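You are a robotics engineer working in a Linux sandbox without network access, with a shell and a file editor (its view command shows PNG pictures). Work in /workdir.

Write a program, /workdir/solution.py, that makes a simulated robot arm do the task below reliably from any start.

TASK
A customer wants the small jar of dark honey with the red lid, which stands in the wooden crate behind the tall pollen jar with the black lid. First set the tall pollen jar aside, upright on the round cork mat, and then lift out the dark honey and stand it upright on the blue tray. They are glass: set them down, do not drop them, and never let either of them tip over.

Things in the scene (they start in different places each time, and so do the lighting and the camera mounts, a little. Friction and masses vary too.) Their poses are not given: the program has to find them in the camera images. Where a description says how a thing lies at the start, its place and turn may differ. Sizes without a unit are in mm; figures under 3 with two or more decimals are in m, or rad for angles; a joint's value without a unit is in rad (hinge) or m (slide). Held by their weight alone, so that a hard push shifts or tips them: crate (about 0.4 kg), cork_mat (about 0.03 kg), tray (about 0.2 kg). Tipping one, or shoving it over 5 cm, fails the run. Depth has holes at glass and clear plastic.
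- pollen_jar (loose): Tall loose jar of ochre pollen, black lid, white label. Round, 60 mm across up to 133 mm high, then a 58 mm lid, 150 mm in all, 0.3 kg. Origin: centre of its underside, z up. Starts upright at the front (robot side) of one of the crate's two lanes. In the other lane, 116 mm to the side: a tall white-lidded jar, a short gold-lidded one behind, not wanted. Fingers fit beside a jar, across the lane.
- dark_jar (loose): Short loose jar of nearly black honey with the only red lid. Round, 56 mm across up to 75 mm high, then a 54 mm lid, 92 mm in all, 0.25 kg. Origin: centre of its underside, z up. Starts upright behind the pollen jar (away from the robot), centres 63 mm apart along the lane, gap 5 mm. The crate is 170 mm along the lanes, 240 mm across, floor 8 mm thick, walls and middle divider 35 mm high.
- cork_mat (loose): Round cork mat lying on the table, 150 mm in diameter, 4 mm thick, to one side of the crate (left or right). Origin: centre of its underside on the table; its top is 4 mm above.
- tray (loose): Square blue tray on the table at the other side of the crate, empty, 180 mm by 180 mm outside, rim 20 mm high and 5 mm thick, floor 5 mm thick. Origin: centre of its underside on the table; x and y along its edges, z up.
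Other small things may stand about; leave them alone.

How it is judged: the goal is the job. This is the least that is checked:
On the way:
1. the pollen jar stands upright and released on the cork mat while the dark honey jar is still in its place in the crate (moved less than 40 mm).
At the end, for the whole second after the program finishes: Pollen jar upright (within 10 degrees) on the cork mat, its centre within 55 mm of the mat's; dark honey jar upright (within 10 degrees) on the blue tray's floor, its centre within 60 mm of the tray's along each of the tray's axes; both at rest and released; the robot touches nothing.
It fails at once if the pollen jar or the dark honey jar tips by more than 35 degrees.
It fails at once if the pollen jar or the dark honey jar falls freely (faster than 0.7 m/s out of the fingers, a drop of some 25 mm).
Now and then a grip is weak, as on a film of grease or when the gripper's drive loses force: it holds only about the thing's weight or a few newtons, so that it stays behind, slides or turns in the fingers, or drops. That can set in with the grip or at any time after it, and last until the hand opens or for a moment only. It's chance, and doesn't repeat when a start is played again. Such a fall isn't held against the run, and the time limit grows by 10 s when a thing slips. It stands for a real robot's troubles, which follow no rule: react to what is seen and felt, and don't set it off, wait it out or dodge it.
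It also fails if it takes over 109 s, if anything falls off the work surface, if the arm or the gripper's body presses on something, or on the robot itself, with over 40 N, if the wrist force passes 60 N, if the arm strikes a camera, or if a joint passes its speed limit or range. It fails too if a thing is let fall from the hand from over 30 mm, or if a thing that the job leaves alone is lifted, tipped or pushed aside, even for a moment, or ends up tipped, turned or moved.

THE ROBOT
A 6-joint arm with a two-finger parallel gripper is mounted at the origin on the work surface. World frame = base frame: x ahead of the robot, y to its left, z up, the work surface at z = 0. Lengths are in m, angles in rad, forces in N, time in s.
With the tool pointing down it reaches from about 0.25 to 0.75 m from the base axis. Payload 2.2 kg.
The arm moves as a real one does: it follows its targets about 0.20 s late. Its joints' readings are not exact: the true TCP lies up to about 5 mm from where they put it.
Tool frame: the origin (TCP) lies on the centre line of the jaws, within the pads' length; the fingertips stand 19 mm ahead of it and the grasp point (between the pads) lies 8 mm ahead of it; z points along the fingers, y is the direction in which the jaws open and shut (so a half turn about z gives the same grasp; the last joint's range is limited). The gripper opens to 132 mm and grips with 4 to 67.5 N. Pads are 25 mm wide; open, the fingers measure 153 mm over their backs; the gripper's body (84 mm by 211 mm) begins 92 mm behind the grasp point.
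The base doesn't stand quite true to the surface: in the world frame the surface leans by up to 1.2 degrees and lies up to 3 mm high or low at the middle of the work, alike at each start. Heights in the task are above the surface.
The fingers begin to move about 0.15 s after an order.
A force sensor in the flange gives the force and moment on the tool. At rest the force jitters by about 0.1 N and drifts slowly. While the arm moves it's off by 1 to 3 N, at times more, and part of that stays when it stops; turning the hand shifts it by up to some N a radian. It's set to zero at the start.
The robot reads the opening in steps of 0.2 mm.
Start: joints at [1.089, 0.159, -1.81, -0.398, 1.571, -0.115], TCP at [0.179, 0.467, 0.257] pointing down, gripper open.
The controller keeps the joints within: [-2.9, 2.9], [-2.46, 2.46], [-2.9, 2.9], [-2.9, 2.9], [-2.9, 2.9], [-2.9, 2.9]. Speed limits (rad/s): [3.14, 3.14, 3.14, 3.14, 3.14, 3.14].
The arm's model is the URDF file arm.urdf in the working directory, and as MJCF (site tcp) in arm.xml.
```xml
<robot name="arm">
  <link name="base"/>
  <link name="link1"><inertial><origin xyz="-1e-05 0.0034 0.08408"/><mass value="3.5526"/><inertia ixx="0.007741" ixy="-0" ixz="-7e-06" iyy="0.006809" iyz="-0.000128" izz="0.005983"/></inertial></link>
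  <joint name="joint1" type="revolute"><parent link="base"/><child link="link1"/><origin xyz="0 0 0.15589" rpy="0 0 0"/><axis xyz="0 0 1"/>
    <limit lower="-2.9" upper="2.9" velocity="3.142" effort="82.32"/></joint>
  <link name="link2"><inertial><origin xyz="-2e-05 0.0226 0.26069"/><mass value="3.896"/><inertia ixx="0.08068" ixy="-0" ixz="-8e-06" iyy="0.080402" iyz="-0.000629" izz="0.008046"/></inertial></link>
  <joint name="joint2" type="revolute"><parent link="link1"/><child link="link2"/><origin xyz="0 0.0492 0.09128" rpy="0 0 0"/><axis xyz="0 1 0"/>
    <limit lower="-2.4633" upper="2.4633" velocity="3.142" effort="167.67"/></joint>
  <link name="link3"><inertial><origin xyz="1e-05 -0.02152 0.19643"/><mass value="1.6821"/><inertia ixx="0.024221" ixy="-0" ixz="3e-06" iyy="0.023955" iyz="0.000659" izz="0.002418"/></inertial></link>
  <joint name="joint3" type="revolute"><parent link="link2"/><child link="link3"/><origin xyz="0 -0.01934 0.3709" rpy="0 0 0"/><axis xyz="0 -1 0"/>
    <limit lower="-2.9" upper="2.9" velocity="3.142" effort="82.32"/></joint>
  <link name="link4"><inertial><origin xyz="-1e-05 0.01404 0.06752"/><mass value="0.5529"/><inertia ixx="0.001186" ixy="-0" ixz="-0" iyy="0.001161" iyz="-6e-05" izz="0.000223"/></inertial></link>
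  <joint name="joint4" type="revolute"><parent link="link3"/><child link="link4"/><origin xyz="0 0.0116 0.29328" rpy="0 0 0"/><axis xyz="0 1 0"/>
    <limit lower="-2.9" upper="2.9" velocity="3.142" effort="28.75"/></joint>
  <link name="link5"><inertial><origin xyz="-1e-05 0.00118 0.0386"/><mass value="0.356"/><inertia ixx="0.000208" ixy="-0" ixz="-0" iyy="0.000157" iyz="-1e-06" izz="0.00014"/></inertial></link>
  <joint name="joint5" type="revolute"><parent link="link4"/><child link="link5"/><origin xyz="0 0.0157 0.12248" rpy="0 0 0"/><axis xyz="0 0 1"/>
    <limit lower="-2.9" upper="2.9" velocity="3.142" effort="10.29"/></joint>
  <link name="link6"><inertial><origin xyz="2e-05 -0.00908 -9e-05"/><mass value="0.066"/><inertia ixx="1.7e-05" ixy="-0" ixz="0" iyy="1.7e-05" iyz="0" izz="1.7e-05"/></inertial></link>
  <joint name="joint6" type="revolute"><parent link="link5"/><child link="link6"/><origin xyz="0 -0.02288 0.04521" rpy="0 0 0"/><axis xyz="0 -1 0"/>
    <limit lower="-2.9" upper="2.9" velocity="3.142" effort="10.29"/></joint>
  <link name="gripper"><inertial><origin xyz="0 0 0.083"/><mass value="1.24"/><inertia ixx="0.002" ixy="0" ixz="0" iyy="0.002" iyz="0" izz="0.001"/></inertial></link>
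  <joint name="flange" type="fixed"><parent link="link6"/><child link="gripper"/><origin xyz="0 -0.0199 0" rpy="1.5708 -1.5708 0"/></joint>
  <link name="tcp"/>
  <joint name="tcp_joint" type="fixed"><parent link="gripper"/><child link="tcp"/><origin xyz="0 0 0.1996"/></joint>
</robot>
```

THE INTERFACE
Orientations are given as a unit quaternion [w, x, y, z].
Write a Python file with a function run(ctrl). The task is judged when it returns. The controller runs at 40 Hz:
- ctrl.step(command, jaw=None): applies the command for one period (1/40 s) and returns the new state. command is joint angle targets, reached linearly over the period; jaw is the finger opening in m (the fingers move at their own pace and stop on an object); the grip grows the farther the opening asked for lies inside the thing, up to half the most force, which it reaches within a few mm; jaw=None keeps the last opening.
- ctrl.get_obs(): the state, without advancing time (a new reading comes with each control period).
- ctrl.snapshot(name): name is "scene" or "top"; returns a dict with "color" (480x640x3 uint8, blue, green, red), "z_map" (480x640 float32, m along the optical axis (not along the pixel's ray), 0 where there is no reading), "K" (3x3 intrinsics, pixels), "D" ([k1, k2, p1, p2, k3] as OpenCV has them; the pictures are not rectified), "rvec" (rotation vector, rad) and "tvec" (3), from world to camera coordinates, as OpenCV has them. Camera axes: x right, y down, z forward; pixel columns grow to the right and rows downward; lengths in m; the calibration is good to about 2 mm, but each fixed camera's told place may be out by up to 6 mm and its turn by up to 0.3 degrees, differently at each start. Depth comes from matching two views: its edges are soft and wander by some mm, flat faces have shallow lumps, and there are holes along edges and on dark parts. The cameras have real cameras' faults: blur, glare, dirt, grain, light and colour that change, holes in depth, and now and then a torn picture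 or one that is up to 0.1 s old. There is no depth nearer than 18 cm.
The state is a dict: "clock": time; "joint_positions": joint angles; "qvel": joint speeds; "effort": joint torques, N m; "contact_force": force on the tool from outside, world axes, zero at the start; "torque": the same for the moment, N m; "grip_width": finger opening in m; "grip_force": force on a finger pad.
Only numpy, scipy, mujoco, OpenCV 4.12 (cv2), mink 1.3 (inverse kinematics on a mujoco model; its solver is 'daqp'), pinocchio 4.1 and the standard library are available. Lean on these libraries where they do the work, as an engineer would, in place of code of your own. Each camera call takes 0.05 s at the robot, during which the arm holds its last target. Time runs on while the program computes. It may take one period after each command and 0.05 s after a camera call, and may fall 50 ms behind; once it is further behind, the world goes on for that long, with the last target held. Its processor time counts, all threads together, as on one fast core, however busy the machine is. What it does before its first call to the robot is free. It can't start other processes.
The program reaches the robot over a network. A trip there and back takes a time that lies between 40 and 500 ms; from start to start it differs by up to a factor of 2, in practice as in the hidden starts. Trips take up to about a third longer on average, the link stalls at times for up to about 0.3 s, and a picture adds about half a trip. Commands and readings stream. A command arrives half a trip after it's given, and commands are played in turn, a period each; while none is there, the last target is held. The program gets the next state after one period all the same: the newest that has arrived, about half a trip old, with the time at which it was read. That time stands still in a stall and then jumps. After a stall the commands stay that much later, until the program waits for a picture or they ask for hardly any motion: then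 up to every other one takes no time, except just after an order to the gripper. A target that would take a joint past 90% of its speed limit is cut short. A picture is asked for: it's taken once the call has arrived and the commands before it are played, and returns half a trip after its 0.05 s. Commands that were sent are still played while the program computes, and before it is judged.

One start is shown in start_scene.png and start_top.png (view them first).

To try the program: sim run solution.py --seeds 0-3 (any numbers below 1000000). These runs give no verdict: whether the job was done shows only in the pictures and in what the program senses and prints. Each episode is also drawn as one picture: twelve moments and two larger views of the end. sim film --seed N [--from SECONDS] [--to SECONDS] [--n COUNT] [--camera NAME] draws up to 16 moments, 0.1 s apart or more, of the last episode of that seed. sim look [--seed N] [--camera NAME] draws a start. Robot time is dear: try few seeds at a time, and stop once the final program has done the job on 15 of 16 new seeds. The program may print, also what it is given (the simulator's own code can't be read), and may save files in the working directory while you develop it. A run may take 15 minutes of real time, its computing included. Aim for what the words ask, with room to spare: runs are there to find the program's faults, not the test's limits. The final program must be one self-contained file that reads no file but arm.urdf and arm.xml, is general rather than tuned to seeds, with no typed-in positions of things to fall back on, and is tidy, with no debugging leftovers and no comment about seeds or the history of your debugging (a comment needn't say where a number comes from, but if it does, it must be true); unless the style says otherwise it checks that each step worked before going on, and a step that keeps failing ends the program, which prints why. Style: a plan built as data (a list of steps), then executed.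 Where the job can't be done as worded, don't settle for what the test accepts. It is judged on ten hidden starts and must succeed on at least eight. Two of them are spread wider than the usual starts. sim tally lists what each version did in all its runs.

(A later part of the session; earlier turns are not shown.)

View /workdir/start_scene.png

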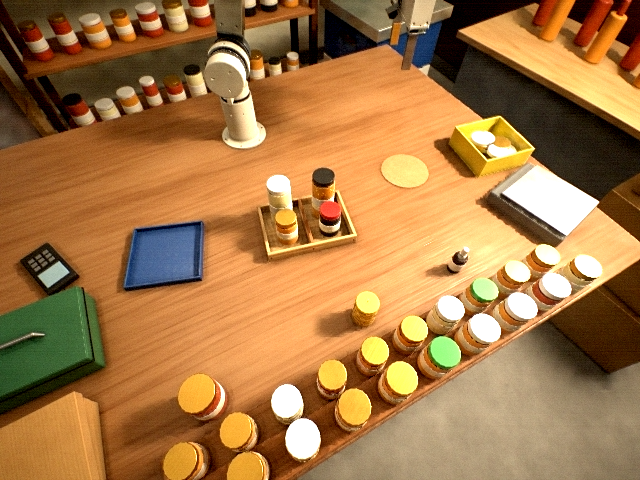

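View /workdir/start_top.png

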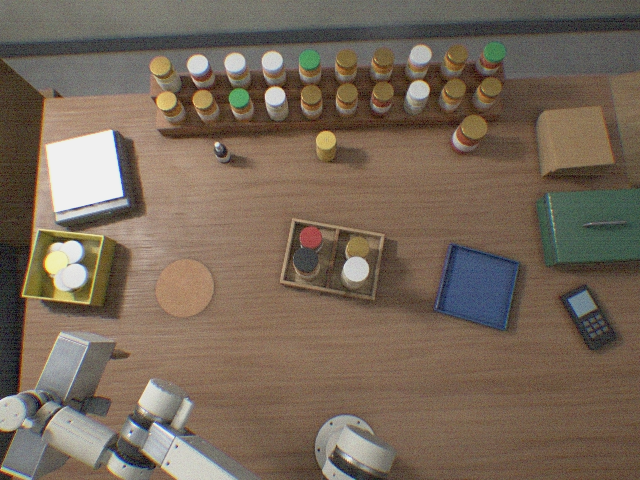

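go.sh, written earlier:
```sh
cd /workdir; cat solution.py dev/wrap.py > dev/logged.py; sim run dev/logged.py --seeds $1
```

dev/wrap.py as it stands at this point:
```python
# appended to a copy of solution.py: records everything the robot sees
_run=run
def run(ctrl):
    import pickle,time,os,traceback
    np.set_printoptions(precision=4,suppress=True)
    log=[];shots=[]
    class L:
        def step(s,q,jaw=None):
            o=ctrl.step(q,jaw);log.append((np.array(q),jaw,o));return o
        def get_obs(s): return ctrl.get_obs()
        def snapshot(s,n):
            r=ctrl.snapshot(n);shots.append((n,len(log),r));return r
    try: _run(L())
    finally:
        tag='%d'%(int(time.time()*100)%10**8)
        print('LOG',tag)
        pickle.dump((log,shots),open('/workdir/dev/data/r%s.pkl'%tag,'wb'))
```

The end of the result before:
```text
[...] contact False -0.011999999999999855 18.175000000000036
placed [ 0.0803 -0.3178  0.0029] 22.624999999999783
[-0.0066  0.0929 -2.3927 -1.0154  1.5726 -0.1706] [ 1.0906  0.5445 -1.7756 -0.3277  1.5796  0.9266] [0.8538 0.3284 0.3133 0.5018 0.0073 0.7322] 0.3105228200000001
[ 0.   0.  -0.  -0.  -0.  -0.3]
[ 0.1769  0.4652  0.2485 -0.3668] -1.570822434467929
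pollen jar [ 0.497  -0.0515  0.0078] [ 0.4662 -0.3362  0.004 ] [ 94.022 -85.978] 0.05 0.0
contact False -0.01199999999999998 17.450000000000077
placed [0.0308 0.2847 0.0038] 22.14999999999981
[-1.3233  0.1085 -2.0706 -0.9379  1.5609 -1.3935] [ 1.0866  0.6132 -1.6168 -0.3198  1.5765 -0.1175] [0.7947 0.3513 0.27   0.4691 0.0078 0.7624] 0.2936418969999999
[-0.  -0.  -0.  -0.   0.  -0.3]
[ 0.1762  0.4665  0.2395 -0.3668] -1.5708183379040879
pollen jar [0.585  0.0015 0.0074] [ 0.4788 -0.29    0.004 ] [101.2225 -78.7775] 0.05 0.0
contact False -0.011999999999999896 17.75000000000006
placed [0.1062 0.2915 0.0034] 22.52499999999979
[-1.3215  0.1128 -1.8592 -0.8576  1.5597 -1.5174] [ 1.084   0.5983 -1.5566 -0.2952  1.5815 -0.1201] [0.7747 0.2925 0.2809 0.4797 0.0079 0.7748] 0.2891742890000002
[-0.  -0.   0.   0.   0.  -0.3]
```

```bash
cd /workdir; bash dev/go.sh 0; ls pics
cat > dev/plot.py <<'E'
import sys,pickle,numpy as np,cv2,mujoco
log,_=pickle.load(open('/workdir/dev/data/r%s.pkl'%sys.argv[1],'rb'))
m=mujoco.MjModel.from_xml_path('/workdir/arm.xml');d=mujoco.MjData(m)
def fk(q): d.qpos[:]=q;mujoco.mj_kinematics(m,d);return d.site_xpos[0].copy()
t=np.array([o['clock'] for _,_,o in log]);g=lambda k:np.array([o[k] for _,_,o in log])
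P=np.array([fk(q) for q in g('joint_positions')])*1e3;Pc=np.array([fk(q) for q,_,_ in log])*1e3
t0,t1=(float(sys.argv[2]),float(sys.argv[3])) if len(sys.argv)>2 else (t[0],t[-1])
k=(t>=t0)&(t<=t1)
panels=[('z meas/cmd',np.c_[P[:,2],Pc[:,2]]),('xy',P[:,:2]),('F xyz (b,g,r)',g('contact_force')),('T',g('torque')),('width',g('grip_width')[:,None]*1e3),('gripF',g('grip_force')[:,None])]
W,H=1600,210;ims=[]
for n,Y in panels:
    Y=Y[k];im=np.full((H,W,3),255,np.uint8);lo,hi=Y.min(),Y.max()+1e-6
    X=lambda x:(60+(x-t0)/(t1-t0)*(W-70));Yy=lambda y:H-15-(y-lo)/(hi-lo)*(H-30)
    for y in np.linspace(lo,hi,6): cv2.line(im,(60,int(Yy(y))),(W,int(Yy(y))),(220,)*3);cv2.putText(im,'%.2f'%y,(0,int(Yy(y))),0,.4,0)
    for x in np.arange(np.ceil(t0),t1,max(1,int((t1-t0)/25))): cv2.line(im,(int(X(x)),0),(int(X(x)),H),(220,)*3);cv2.putText(im,'%d'%x,(int(X(x)),H-2),0,.4,0)
    for y,c in zip(Y.T,[(255,0,0),(0,160,0),(0,0,255)]): cv2.polylines(im,[np.c_[X(t[k]),Yy(y)].astype(np.int32)],False,c)
    cv2.putText(im,n,(70,12),0,.5,0);ims.append(im)
cv2.imwrite('/workdir/dev/v.png',np.vstack(ims))
E
python dev/plot.py $(ls -t dev/data/r* | head -1 | tr -dc 0-9)
```

View /workdir/dev/v.png

```text
seed 0: ran (61.86 s, 0.38 s of it while the program computed)
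  peaks (forces smoothed over 0.04 s; joint_speed as a share of its limit): {'wrist_N': 10.62, 'joint_speed': 0.35}
  printed:
    pollen jar [0.585  0.0015 0.0076] [ 0.4788 -0.29    0.004 ] [101.2225 -78.7775] 0.05 0.575
    contact True 0.0003636923312004582 20.3083
    placed [-0.0008 -0.0055 -0.0002] 25.7667
    dark honey jar [0.6485 0.0145 0.007 ] [0.4267 0.3799 0.005 ] [  91.2809 -115.7191] 0.05 25.7667
    contact False -0.011104503570524827 50.6667
    placed [ 0.2208 -0.3644  0.0017] 58.425
    LOG 21948501
seed 0 drawn, picture: /workdir/pics/film_5_0.png
1 run
film_5_0.png
look_1.png
```

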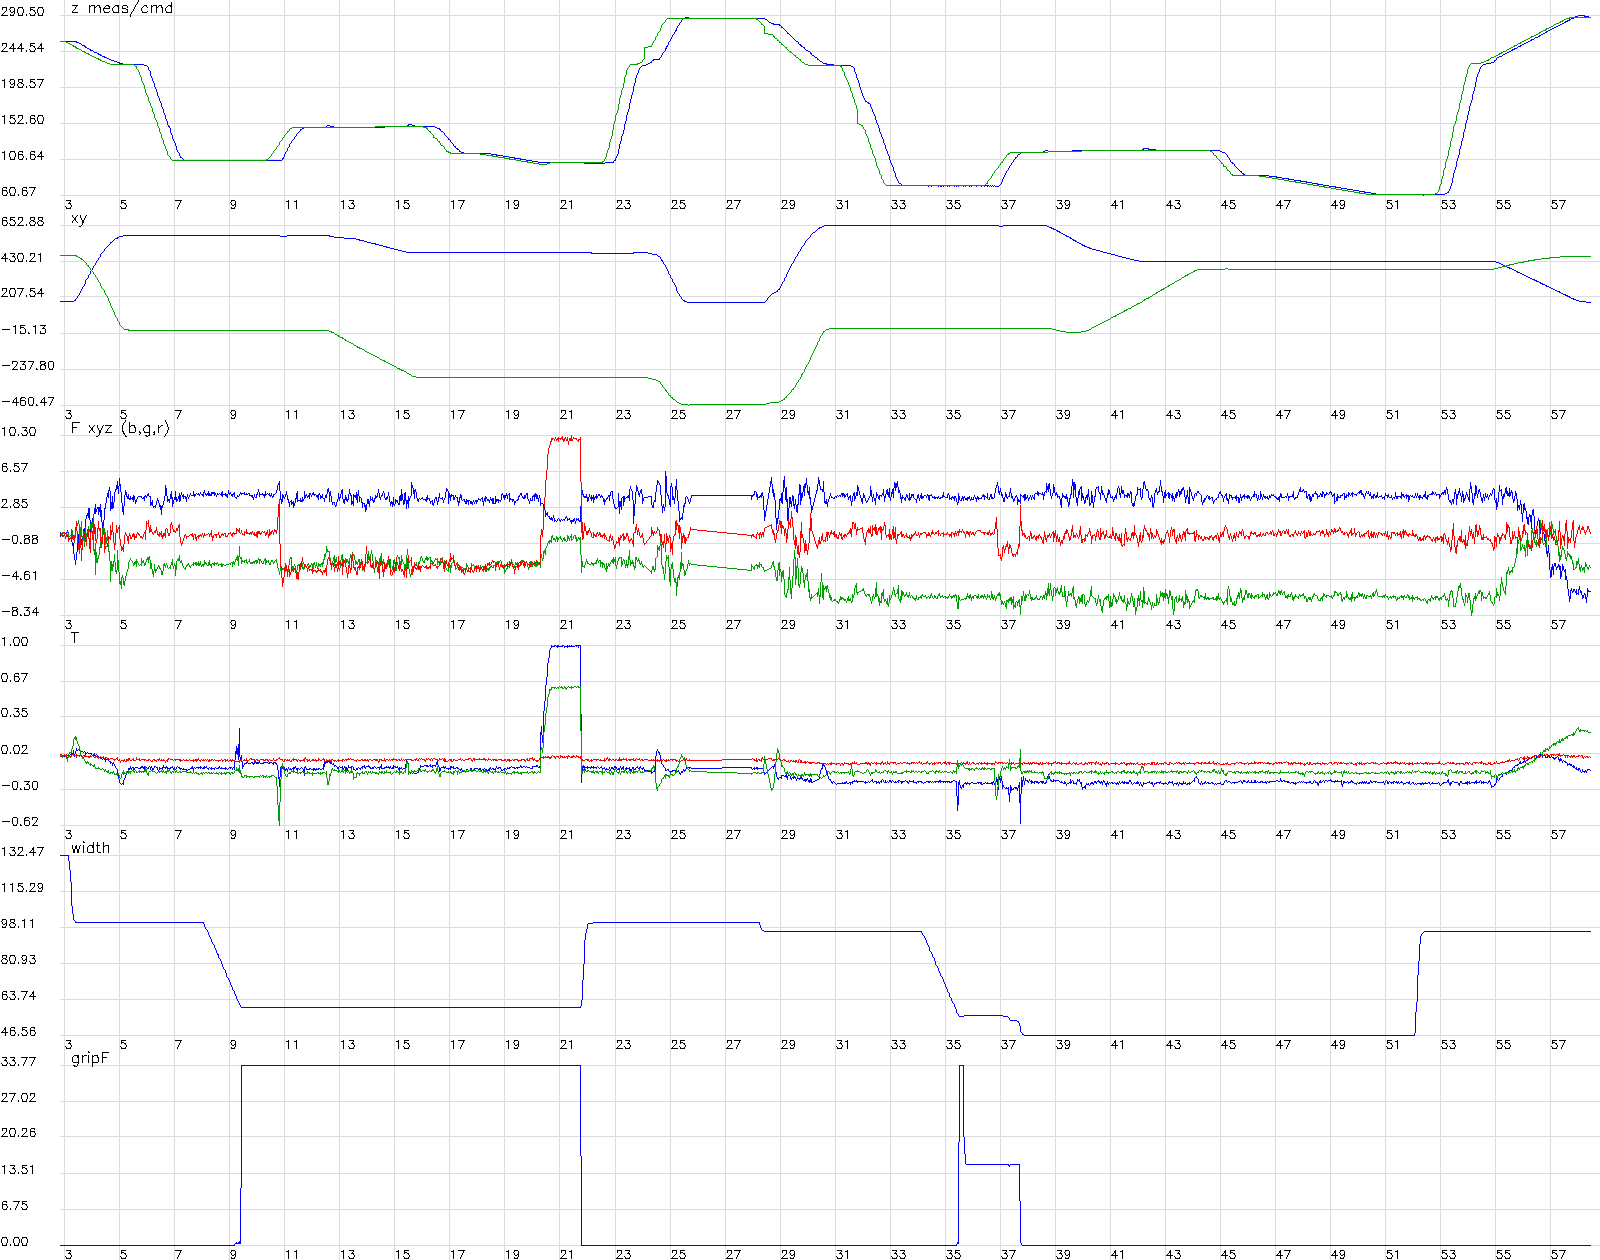

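```bash
cd /workdir; python - <<'E'
import pickle,numpy as np,mujoco
np.set_printoptions(precision=2,suppress=True)
log,_=pickle.load(open('/workdir/dev/data/r21948501.pkl','rb'))
m=mujoco.MjModel.from_xml_path('/workdir/arm.xml');d=mujoco.MjData(m)
def fk(q): d.qpos[:]=q;mujoco.mj_kinematics(m,d);return d.site_xpos[0].copy()*1e3
for q,j,o in log[::2]:
    t=o['clock']
    if 9<t<9.6 or 10.5<t<11.2 or 20<t<21 or 35.1<t<37.9: print('%.3f'%t,fk(q)[2].round(1),fk(o['joint_positions']),o['contact_force'],o['torque'],round(o['grip_width']*1e3,1),round(o['grip_force'],2),j)
E
sim film --seed 0 --from 34 --to 39 --n 6
```

View /workdir/pics/film_5_0.png

```text
9.033 104.4 [586.26   1.32 104.46] [ 4.33 -3.07  0.16] [-0.11 -0.16 -0.03] 71.0 0.0 0.05949999999999997
9.092 104.4 [586.24   1.31 104.45] [ 3.96 -2.88  0.12] [-0.12 -0.16 -0.04] 69.2 0.0 0.05799999999999997
9.142 104.4 [586.25   1.34 104.44] [ 4.14 -2.75  0.22] [-0.11 -0.16 -0.04] 67.7 0.0 0.05649999999999997
9.183 104.4 [586.25   1.34 104.45] [ 3.94 -3.11  0.09] [-0.12 -0.15 -0.04] 66.5 0.0 0.054999999999999966
9.233 104.4 [586.24   1.37 104.44] [ 3.84 -2.59  0.1 ] [ 0.02 -0.13 -0.05] 65.0 0.31 0.053499999999999964
9.283 104.4 [586.25   1.4  104.46] [ 4.02 -2.13  0.49] [ 0.06 -0.13 -0.05] 63.5 0.35 0.05199999999999996
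9.342 104.4 [586.26   1.41 104.45] [ 4.01 -1.24  0.61] [ 0.25 -0.09 -0.06] 61.8 0.59 0.05049999999999996
9.383 104.4 [586.24   1.36 104.46] [ 4.3  -2.45  0.12] [-0.03 -0.14 -0.05] 60.5 0.24 None
9.433 104.4 [586.26   1.33 104.44] [ 4.18 -2.99  0.37] [ 0.   -0.16 -0.04] 59.5 33.77 None
9.450 104.4 [586.26   1.34 104.45] [ 4.2  -2.7   0.01] [-0.11 -0.2  -0.05] 59.5 33.75 None
9.533 104.4 [586.25   1.35 104.46] [ 4.37 -2.93 -0.12] [-0.07 -0.19 -0.04] 59.5 33.75 None
9.592 104.4 [586.24   1.33 104.44] [ 4.14 -2.78  0.12] [-0.07 -0.17 -0.04] 59.5 33.75 None
10.533 112.6 [586.28   1.34 104.48] [ 4.23 -2.73  0.08] [-0.06 -0.18 -0.04] 59.5 33.75 None
10.583 115.1 [586.28   1.34 104.47] [ 4.18 -2.9   0.07] [-0.08 -0.18 -0.04] 59.5 33.75 None
10.633 117.6 [586.26   1.34 104.46] [ 4.13 -2.91  0.5 ] [-0.06 -0.19 -0.04] 59.5 33.75 None
10.683 120.1 [586.26   1.34 104.46] [ 4.3  -2.64  0.21] [-0.07 -0.2  -0.03] 59.5 33.75 None
10.742 122.6 [586.25   1.35 104.47] [ 4.91 -3.2   0.85] [-0.1  -0.34 -0.03] 59.5 33.75 None
10.792 125.1 [585.81   1.36 104.42] [ 5.18 -3.87  3.63] [-0.25 -0.62 -0.02] 59.5 33.75 None
10.817 127.6 [585.19   1.42 104.46] [ 5.15 -4.11  0.78] [-0.28 -0.54 -0.02] 59.5 33.75 None
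10.875 130.1 [583.06   1.62 104.76] [ 3.25 -3.32 -4.01] [-0.1  -0.14 -0.04] 59.5 33.75 None
10.933 132.6 [582.03   1.72 106.67] [ 3.4  -3.65 -5.37] [-0.1  -0.07 -0.04] 59.5 33.75 None
10.975 135.1 [582.54   1.67 109.36] [ 3.72 -3.87 -4.07] [-0.13 -0.14 -0.05] 59.5 33.75 None
11.025 137.6 [583.74   1.57 113.32] [ 3.93 -3.86 -3.04] [-0.13 -0.17 -0.03] 59.5 33.75 None
11.083 140.0 [584.92   1.44 117.87] [ 3.83 -3.88 -4.37] [-0.13 -0.19 -0.04] 59.5 33.75 None
11.133 142.3 [585.52   1.4  121.35] [ 3.6  -3.82 -3.23] [-0.11 -0.16 -0.04] 59.5 33.75 None
11.183 144.2 [585.8    1.36 124.39] [ 3.36 -2.81 -4.31] [-0.12 -0.15 -0.04] 59.5 33.75 None
20.033 101.5 [ 480.01 -290.04  103.8 ] [ 3.89 -3.11 -2.98] [-0.1  -0.16 -0.04] 59.5 33.75 None
20.083 101.2 [ 480.02 -290.04  103.5 ] [ 3.56 -2.76 -3.17] [-0.09 -0.16 -0.04] 59.5 33.75 None
20.133 100.9 [ 480.01 -290.05  103.21] [ 3.73 -2.93 -2.79] [-0.09 -0.16 -0.05] 59.5 33.75 None
20.167 100.6 [ 480.02 -290.04  103.02] [ 3.71 -3.01 -2.78] [-0.1  -0.15 -0.04] 59.5 33.75 None
20.225 100.3 [ 479.99 -290.05  102.64] [ 3.46 -2.91 -3.14] [-0.1  -0.14 -0.04] 59.5 33.75 None
20.283 100.0 [ 480.   -290.03  102.28] [ 3.47 -3.46 -2.92] [-0.11 -0.15 -0.02] 59.5 33.75 None
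20.333 99.8 [ 480.15 -290.11  102.21] [ 3.19 -2.03  0.5 ] [ 0.26  0.08 -0.02] 59.5 33.74 None
20.383 99.8 [ 480.32 -290.26  102.21] [ 3.06 -2.39  1.19] [ 0.25  0.1  -0.03] 59.5 33.74 None
20.442 99.9 [ 480.53 -290.38  102.2 ] [ 2.84 -1.62  3.46] [ 0.45  0.24 -0.01] 59.5 33.74 None
20.492 100.0 [ 480.7  -290.5   102.18] [ 1.89 -1.58  5.23] [ 0.6   0.37 -0.02] 59.5 33.74 None
20.533 100.3 [ 480.87 -290.6   102.2 ] [ 2.25 -1.15  7.33] [ 0.75  0.47 -0.01] 59.5 33.74 None
20.583 100.8 [ 481.03 -290.74  102.16] [ 1.83 -0.68  8.66] [ 0.86  0.54 -0.  ] 59.5 33.74 None
20.633 101.3 [ 481.2  -290.82  102.18] [ 1.74 -0.94  9.14] [ 0.93  0.59 -0.01] 59.5 33.74 None
20.683 101.8 [ 481.28 -290.9   102.16] [ 1.8  -0.81  9.95] [ 0.98  0.61 -0.01] 59.5 33.74 None
20.733 102.0 [ 481.35 -290.95  102.18] [ 1.44 -0.08  9.97] [ 0.98  0.62 -0.  ] 59.5 33.74 None
20.783 102.2 [ 481.36 -290.95  102.2 ] [ 1.46 -0.53  9.81] [ 1.    0.61 -0.01] 59.5 33.74 None
20.825 102.2 [ 481.34 -290.93  102.17] [ 1.48 -0.76 10.02] [ 0.99  0.61 -0.02] 59.5 33.74 None
20.892 102.2 [ 481.36 -290.96  102.19] [ 1.48 -0.73  9.96] [ 0.99  0.61 -0.01] 59.5 33.74 None
20.933 102.2 [ 481.35 -290.96  102.19] [ 1.7  -0.5   9.67] [ 0.99  0.61 -0.01] 59.5 33.74 None
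20.992 102.2 [ 481.36 -290.96  102.19] [ 1.53 -0.35  9.9 ] [ 0.98  0.62 -0.02] 59.5 33.74 None
35.142 72.2 [649.39  14.44  72.17] [ 3.9  -6.19 -0.02] [-0.23 -0.15 -0.08] 66.2 0.0 0.054749999999999965
35.200 72.2 [649.39  14.43  72.18] [ 3.69 -6.38  0.03] [-0.24 -0.14 -0.06] 64.5 0.0 0.053249999999999964
35.242 72.2 [649.38  14.42  72.16] [ 3.84 -6.68  0.24] [-0.24 -0.15 -0.07] 63.2 0.0 0.05174999999999996
35.292 72.2 [649.4   14.42  72.17] [ 3.75 -6.37  0.05] [-0.23 -0.14 -0.07] 61.8 0.0 0.05024999999999996
35.333 72.2 [649.37  14.43  72.14] [ 3.53 -6.43  0.03] [-0.22 -0.14 -0.07] 60.5 0.0 0.04874999999999996
35.392 72.2 [649.37  14.42  72.16] [ 3.74 -6.48 -0.14] [-0.24 -0.15 -0.07] 58.8 0.0 0.04724999999999996
35.450 72.2 [649.39  14.37  72.18] [ 3.07 -7.66  0.29] [-0.5  -0.05 -0.06] 57.0 0.42 None
35.492 72.2 [649.38  14.43  72.16] [ 4.2  -6.28 -0.07] [-0.26 -0.11 -0.07] 55.8 4.87 None
35.533 72.2 [649.39  14.42  72.17] [ 3.59 -6.76  0.22] [-0.25 -0.09 -0.07] 55.5 33.75 None
35.592 72.2 [649.39  14.41  72.18] [ 3.55 -6.71  0.15] [-0.3  -0.09 -0.06] 55.5 33.75 None
35.650 72.2 [649.37  14.43  72.16] [ 3.56 -6.69  0.26] [-0.29 -0.09 -0.07] 55.5 33.75 None
35.692 72.2 [649.39  14.43  72.17] [ 3.93 -6.59  0.25] [-0.25 -0.11 -0.07] 55.8 18.27 None
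35.742 72.2 [649.37  14.44  72.16] [ 3.71 -6.78 -0.3 ] [-0.25 -0.12 -0.08] 55.8 15.4 None
35.792 72.2 [649.38  14.44  72.17] [ 3.8  -6.07  0.31] [-0.25 -0.11 -0.06] 55.8 15.09 None
35.842 72.2 [649.4   14.44  72.18] [ 3.87 -6.43  0.25] [-0.25 -0.11 -0.08] 55.8 15.06 None
35.892 72.2 [649.39  14.44  72.16] [ 3.94 -6.27  0.13] [-0.26 -0.12 -0.06] 55.8 15.05 None
35.942 72.2 [649.37  14.44  72.16] [ 3.63 -6.8   0.03] [-0.24 -0.12 -0.07] 55.8 15.05 None
35.992 72.2 [649.39  14.44  72.17] [ 3.6  -6.39  0.25] [-0.25 -0.11 -0.06] 55.8 15.05 None
36.042 72.2 [649.39  14.45  72.17] [ 3.68 -6.42  0.21] [-0.25 -0.13 -0.07] 55.8 15.05 None
36.092 72.2 [649.39  14.44  72.17] [ 3.77 -6.27  0.08] [-0.25 -0.12 -0.07] 55.8 15.05 None
36.150 72.2 [649.38  14.43  72.14] [ 3.47 -6.53  0.32] [-0.25 -0.12 -0.07] 55.8 15.05 None
36.192 72.2 [649.41  14.44  72.18] [ 3.79 -6.19  0.44] [-0.25 -0.12 -0.08] 55.8 15.05 None
36.242 72.2 [649.39  14.44  72.17] [ 3.68 -6.68  0.4 ] [-0.24 -0.12 -0.06] 55.8 15.05 None
36.300 72.2 [649.39  14.43  72.17] [ 3.75 -6.29  0.21] [-0.26 -0.13 -0.06] 55.8 15.05 None
36.325 72.3 [649.37  14.42  72.15] [ 3.69 -6.5   0.18] [-0.24 -0.12 -0.08] 55.8 15.05 None
36.392 72.6 [649.39  14.43  72.16] [ 4.11 -6.61  0.22] [-0.25 -0.12 -0.07] 55.8 15.05 None
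36.433 73.4 [649.38  14.44  72.16] [ 4.02 -6.46  0.18] [-0.25 -0.13 -0.07] 55.8 15.05 None
36.483 74.8 [649.38  14.43  72.17] [ 3.82 -6.68  0.13] [-0.25 -0.12 -0.08] 55.8 15.05 None
36.533 76.8 [649.38  14.44  72.17] [ 4.24 -6.41  0.01] [-0.24 -0.12 -0.08] 55.8 15.05 None
36.575 79.1 [649.39  14.41  72.16] [ 3.65 -6.38  0.02] [-0.25 -0.12 -0.07] 55.8 15.05 None
36.642 81.5 [649.4   14.42  72.17] [ 4.09 -6.7  -0.05] [-0.25 -0.12 -0.07] 55.8 15.05 None
36.692 84.0 [649.38  14.43  72.15] [ 4.1  -5.93  0.1 ] [-0.25 -0.12 -0.07] 55.8 15.05 None
36.725 86.5 [649.4   14.44  72.19] [ 3.79 -6.56  0.08] [-0.26 -0.12 -0.08] 55.8 15.05 None
36.775 89.0 [649.38  14.43  72.18] [ 3.82 -6.34  0.15] [-0.25 -0.11 -0.07] 55.8 15.05 None
36.842 91.5 [649.33  14.42  72.13] [ 4.76 -6.87  0.75] [-0.28 -0.33 -0.06] 55.8 15.05 None
36.900 94.0 [648.4   14.52  71.86] [ 5.37 -6.17 -0.49] [-0.22 -0.34 -0.07] 55.8 15.05 None
36.942 96.5 [647.21  14.55  72.1 ] [ 4.55 -6.26 -2.18] [-0.24 -0.17 -0.07] 55.8 15.05 None
36.992 99.0 [646.21  14.63  73.48] [ 4.75 -6.58 -2.1 ] [-0.24 -0.19 -0.06] 55.8 15.05 None
37.042 101.5 [645.88  14.7   75.98] [ 4.1  -7.21 -2.66] [-0.19 -0.13 -0.06] 55.8 15.05 None
37.092 104.0 [646.45  14.59  79.49] [ 4.11 -7.09 -1.55] [-0.3  -0.1  -0.07] 55.8 15.05 None
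37.125 106.5 [647.04  14.6   82.1 ] [ 3.45 -7.2  -1.13] [-0.27 -0.12 -0.07] 55.5 15.05 None
37.192 109.0 [648.17  14.5   87.14] [ 4.33 -7.3  -1.38] [-0.29 -0.12 -0.07] 55.5 15.05 None
37.233 111.2 [648.62  14.46  89.94] [ 3.8  -6.82 -1.29] [-0.3  -0.1  -0.07] 55.5 15.05 None
37.292 112.9 [648.99  14.43  93.5 ] [ 3.92 -6.74 -1.83] [-0.29 -0.11 -0.07] 55.0 15.05 None
37.333 114.2 [649.14  14.41  95.82] [ 3.91 -6.75 -1.  ] [-0.41 -0.03 -0.07] 54.3 14.64 None
37.392 114.8 [649.29  14.42  99.  ] [ 3.79 -7.25 -1.6 ] [-0.3  -0.11 -0.08] 53.5 15.05 None
37.442 115.1 [649.39  14.41 101.62] [ 3.83 -6.99 -2.1 ] [-0.31 -0.11 -0.07] 53.5 15.05 None
37.492 115.2 [649.52  14.4  104.25] [ 3.4  -7.62 -2.11] [-0.31 -0.11 -0.07] 53.5 15.05 None
37.542 115.2 [649.64  14.41 106.77] [ 3.92 -7.51 -2.1 ] [-0.29 -0.11 -0.07] 53.5 15.05 None
37.592 115.2 [649.76  14.4  109.11] [ 4.05 -6.94 -1.9 ] [-0.29 -0.12 -0.07] 53.3 15.05 None
37.625 115.2 [649.84  14.38 110.51] [ 3.14 -7.38 -1.99] [-0.3  -0.1  -0.07] 53.0 15.05 None
37.692 115.2 [649.95  14.41 112.71] [ 3.49 -6.72 -1.28] [-0.24 -0.11 -0.06] 52.0 15.09 None
37.733 115.2 [650.45  14.26 114.21] [ 4.18 -8.25  2.35] [-0.5  -0.1  -0.07] 48.8 0.76 None
37.792 115.2 [650.59  14.35 115.27] [ 3.9  -6.51  0.37] [-0.23 -0.16 -0.07] 47.1 0.0 None
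37.842 115.2 [650.32  14.42 115.34] [ 3.99 -5.87  0.09] [-0.19 -0.14 -0.06] 46.8 0.0 None
37.892 115.2 [650.09  14.38 115.23] [ 4.13 -6.54  0.14] [-0.25 -0.15 -0.06] 46.6 0.0 None
picture: /workdir/pics/part_0_0.png
```

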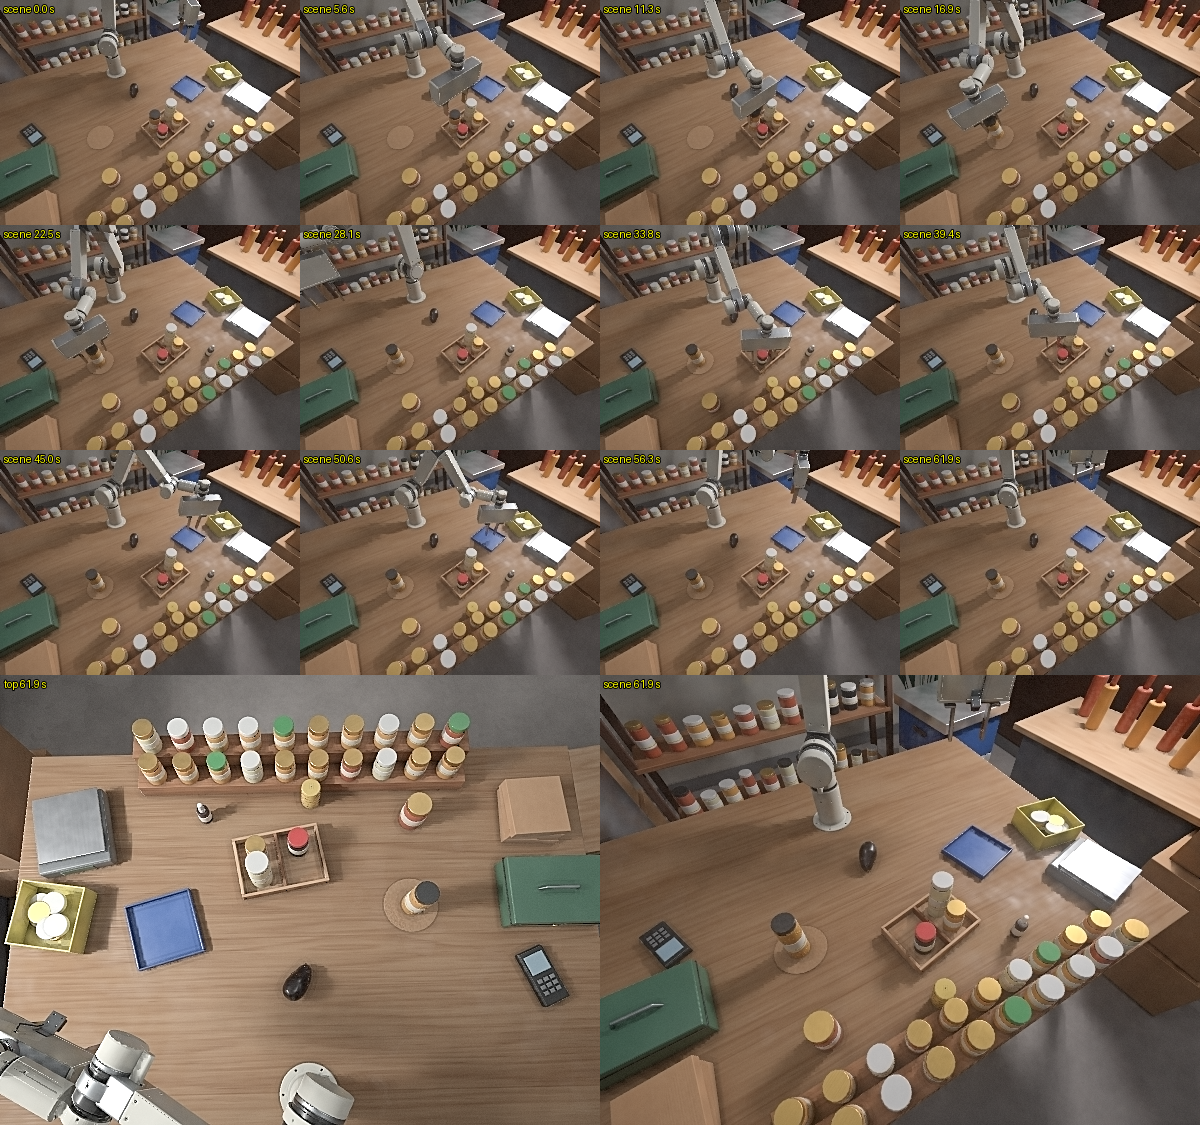

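```bash
cd /workdir; cat > dev/drop.py <<'E'
import mujoco,numpy as np,itertools,sys
from multiprocessing import Pool
def trial(a):
    jar,h,ang,v,seed=a;rng=np.random.default_rng(seed)
    r,hb,H,m,g=(.03,.133,.15,.3,.085) if jar=='P' else (.028,.075,.092,.25,.054)
    g+=rng.uniform(-.004,.007);mut=rng.uniform(.4,.9);ox=rng.uniform(-.004,.004)
    fing=lambda s,n:f'''<body pos="0 {s*(r+.005)} 0" gravcomp="1"><joint name="{n}" type="slide" axis="0 {-s} 0" damping="30" range="-.03 .0047" armature=".3"/><geom name="{n}" type="box" size=".0125 .005 .013" pos="0 0 .002" mass=".05" priority="1" condim="4" friction="1 .005"/><geom type="box" size=".01 .004 .04" pos="0 {s*.003} .055" mass=".01"/></body>'''
    M=mujoco.MjModel.from_xml_string(f'''<mujoco><option timestep=".001" cone="elliptic" impratio="10" integrator="implicitfast"><flag multiccd="enable"/></option><default><geom solref=".005 1" friction="{mut}"/></default><worldbody><geom type="plane" size="1 1 1"/>
<body pos="{ox} 0 {h}"><freejoint/><geom type="cylinder" size="{r} {hb/2}" pos="0 0 {hb/2}" mass="{m*.95}"/><geom type="cylinder" size="{r-.001} .0085" pos="0 0 {hb+.0085}" mass="{m*.05}"/></body>
<body pos="0 0 {h+g}" gravcomp="1"><joint name="x" type="slide" axis="1 0 0"/><joint name="y" type="slide" axis="0 1 0"/><joint name="z" type="slide" axis="0 0 1"/><inertial pos="0 0 0" mass="5" diaginertia="1 1 1"/>{fing(1,'a')}{fing(-1,'b')}</body></worldbody>
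<equality><joint joint1="a" joint2="b" solref=".003 1"/></equality><actuator>{''.join(f'<position joint="{j}" kp="20000" kv="600"/>' for j in 'xyz')}<motor joint="a"/><motor joint="b"/></actuator></mujoco>''')
    d=mujoco.MjData(M);N=rng.choice([33,15,5,2.5]);cap=rng.uniform(.4,1.0)*m*9.81;mu=cap/2/N
    u=np.array([np.sin(ang),np.cos(ang)]);rt=rng.uniform(.25,.45);td=None;s=0;sf=0;mx=0;sd=0;dur=rng.choice([9,9,.15])
    for i in range(3600):
        t=i*.001;weak=.8<t<.8+dur
        for n in'ab': M.geom(n).friction[:2]=(mu,mu*.005) if weak else (1,.005)
        F=N if weak else 33
        if td is None and t>.8 and (d.qpos[2]<.001 or h-d.qpos[2]>.025 or (N<30 and t>.85)): td=t+.08;sd=sf+.08*v
        if td is None or t<td+rt: s+=v*.001*min(1,t/.3)
        else: s=max(sd,s-v*.001)
        sf+=(s-sf)*.001/.15
        if td and t>td+rt+1.0: F=-3
        d.ctrl[:]=[*(u*sf),0,F,F];mujoco.mj_step(M,d)
        mx=max(mx,np.degrees(np.arccos(min(1,d.xmat[1][8]))))
    return mx
if __name__=='__main__':
  with Pool(4) as p:
    for jar in 'HP':
      for h in(.012,.03,.05,.07):
        out=[]
        for ang in(0,45,90):
          for v in(.06,.12):
            R=np.array(p.map(trial,[(jar,h,np.radians(ang),v,s) for s in range(24)]));out.append('%2d/%3.0f'%((R>35).sum(),np.percentile(R,75)))
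        print(jar,h,' | '.join(out),flush=True)
E
echo "cols: angle to jaw axis 0,45,90 x speed .06,.12; tipped of 24 / 75th pct tilt"; time python dev/drop.py
```

```text
cols: angle to jaw axis 0,45,90 x speed .06,.12; tipped of 24 / 75th pct tilt
H 0.012  0/  1 |  3/  2 |  5/ 21 |  9/ 91 |  2/ 21 |  8/ 38
H 0.03  0/  3 |  1/  7 |  3/ 11 |  3/ 22 |  0/ 15 |  4/ 32
H 0.05  0/  1 |  1/  1 |  0/  1 |  1/  1 |  0/  1 |  0/  3
H 0.07  0/  2 |  0/  1 |  0/  2 |  0/  2 |  0/  2 |  0/  1
P 0.012  0/  2 |  0/  5 |  7/ 91 |  9/ 91 |  0/ 15 |  2/ 33
P 0.03  0/ 10 |  0/ 16 |  5/ 15 |  9/ 91 |  0/ 12 |  0/ 25
P 0.05  0/ 10 |  0/ 20 |  4/ 11 |  6/ 41 |  0/ 10 |  0/ 21
P 0.07  0/ 10 |  0/ 22 |  2/ 10 |  3/ 20 |  0/  8 |  0/ 17

real	0m32.590s
user	2m0.195s
sys	0m0.196s
```

```bash
cd /workdir; sed -e 's/(.03,.133,.15,.3,.085)/(.03,.133,.15,.3,.116)/' -e 's/for h in(.012,.03,.05,.07)/for h in(.045,.055,.065,.08,.12)/' -e 's/for v in(.06,.12)/for v in(.08,.12,.16)/' -e 's/(d.qpos\[2\]<.001 or h-d.qpos\[2\]>.025/(h-d.qpos[2]>hb-g+.011/' dev/drop.py > dev/drop2.py; python dev/drop2.py
```

```text
H 0.045  0/ 18 |  3/ 28 |  9/ 71 |  3/ 20 |  3/ 29 | 10/ 91 |  0/ 19 |  0/ 27 |  6/ 35
H 0.055  0/  1 |  0/  1 |  0/  1 |  0/  1 |  0/  1 |  0/  1 |  0/  1 |  0/  1 |  0/  1
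H 0.065  0/  2 |  0/  1 |  0/  1 |  0/  2 |  0/  2 |  0/  1 |  0/  2 |  0/  1 |  0/  1
H 0.08  0/  2 |  0/  1 |  0/  3 |  0/  5 |  0/  6 |  0/  5 |  0/  5 |  1/  5 |  0/  6
H 0.12  2/  8 |  2/  2 |  2/ 23 |  3/ 20 |  3/ 16 |  2/ 22 |  7/ 91 |  5/  7 |  6/ 44
P 0.045  0/  0 |  1/  1 |  5/  1 |  0/  5 |  1/  3 |  1/ 10 |  0/  6 |  0/  9 |  0/ 12
P 0.055  0/  1 |  0/  0 |  0/  1 |  0/  1 |  0/  1 |  0/  1 |  0/  1 |  0/  1 |  0/  1
P 0.065  0/  1 |  0/  1 |  0/  1 |  0/  1 |  0/  1 |  0/  1 |  0/  2 |  0/  1 |  0/  2
P 0.08  0/  3 |  0/  3 |  1/  3 |  0/  3 |  0/  2 |  1/  2 |  0/  1 |  1/  2 |  0/  1
P 0.12  1/  7 |  4/ 13 |  2/  9 |  3/  5 |  2/  4 |  4/  6 |  4/  9 |  4/  7 |  4/ 11
```

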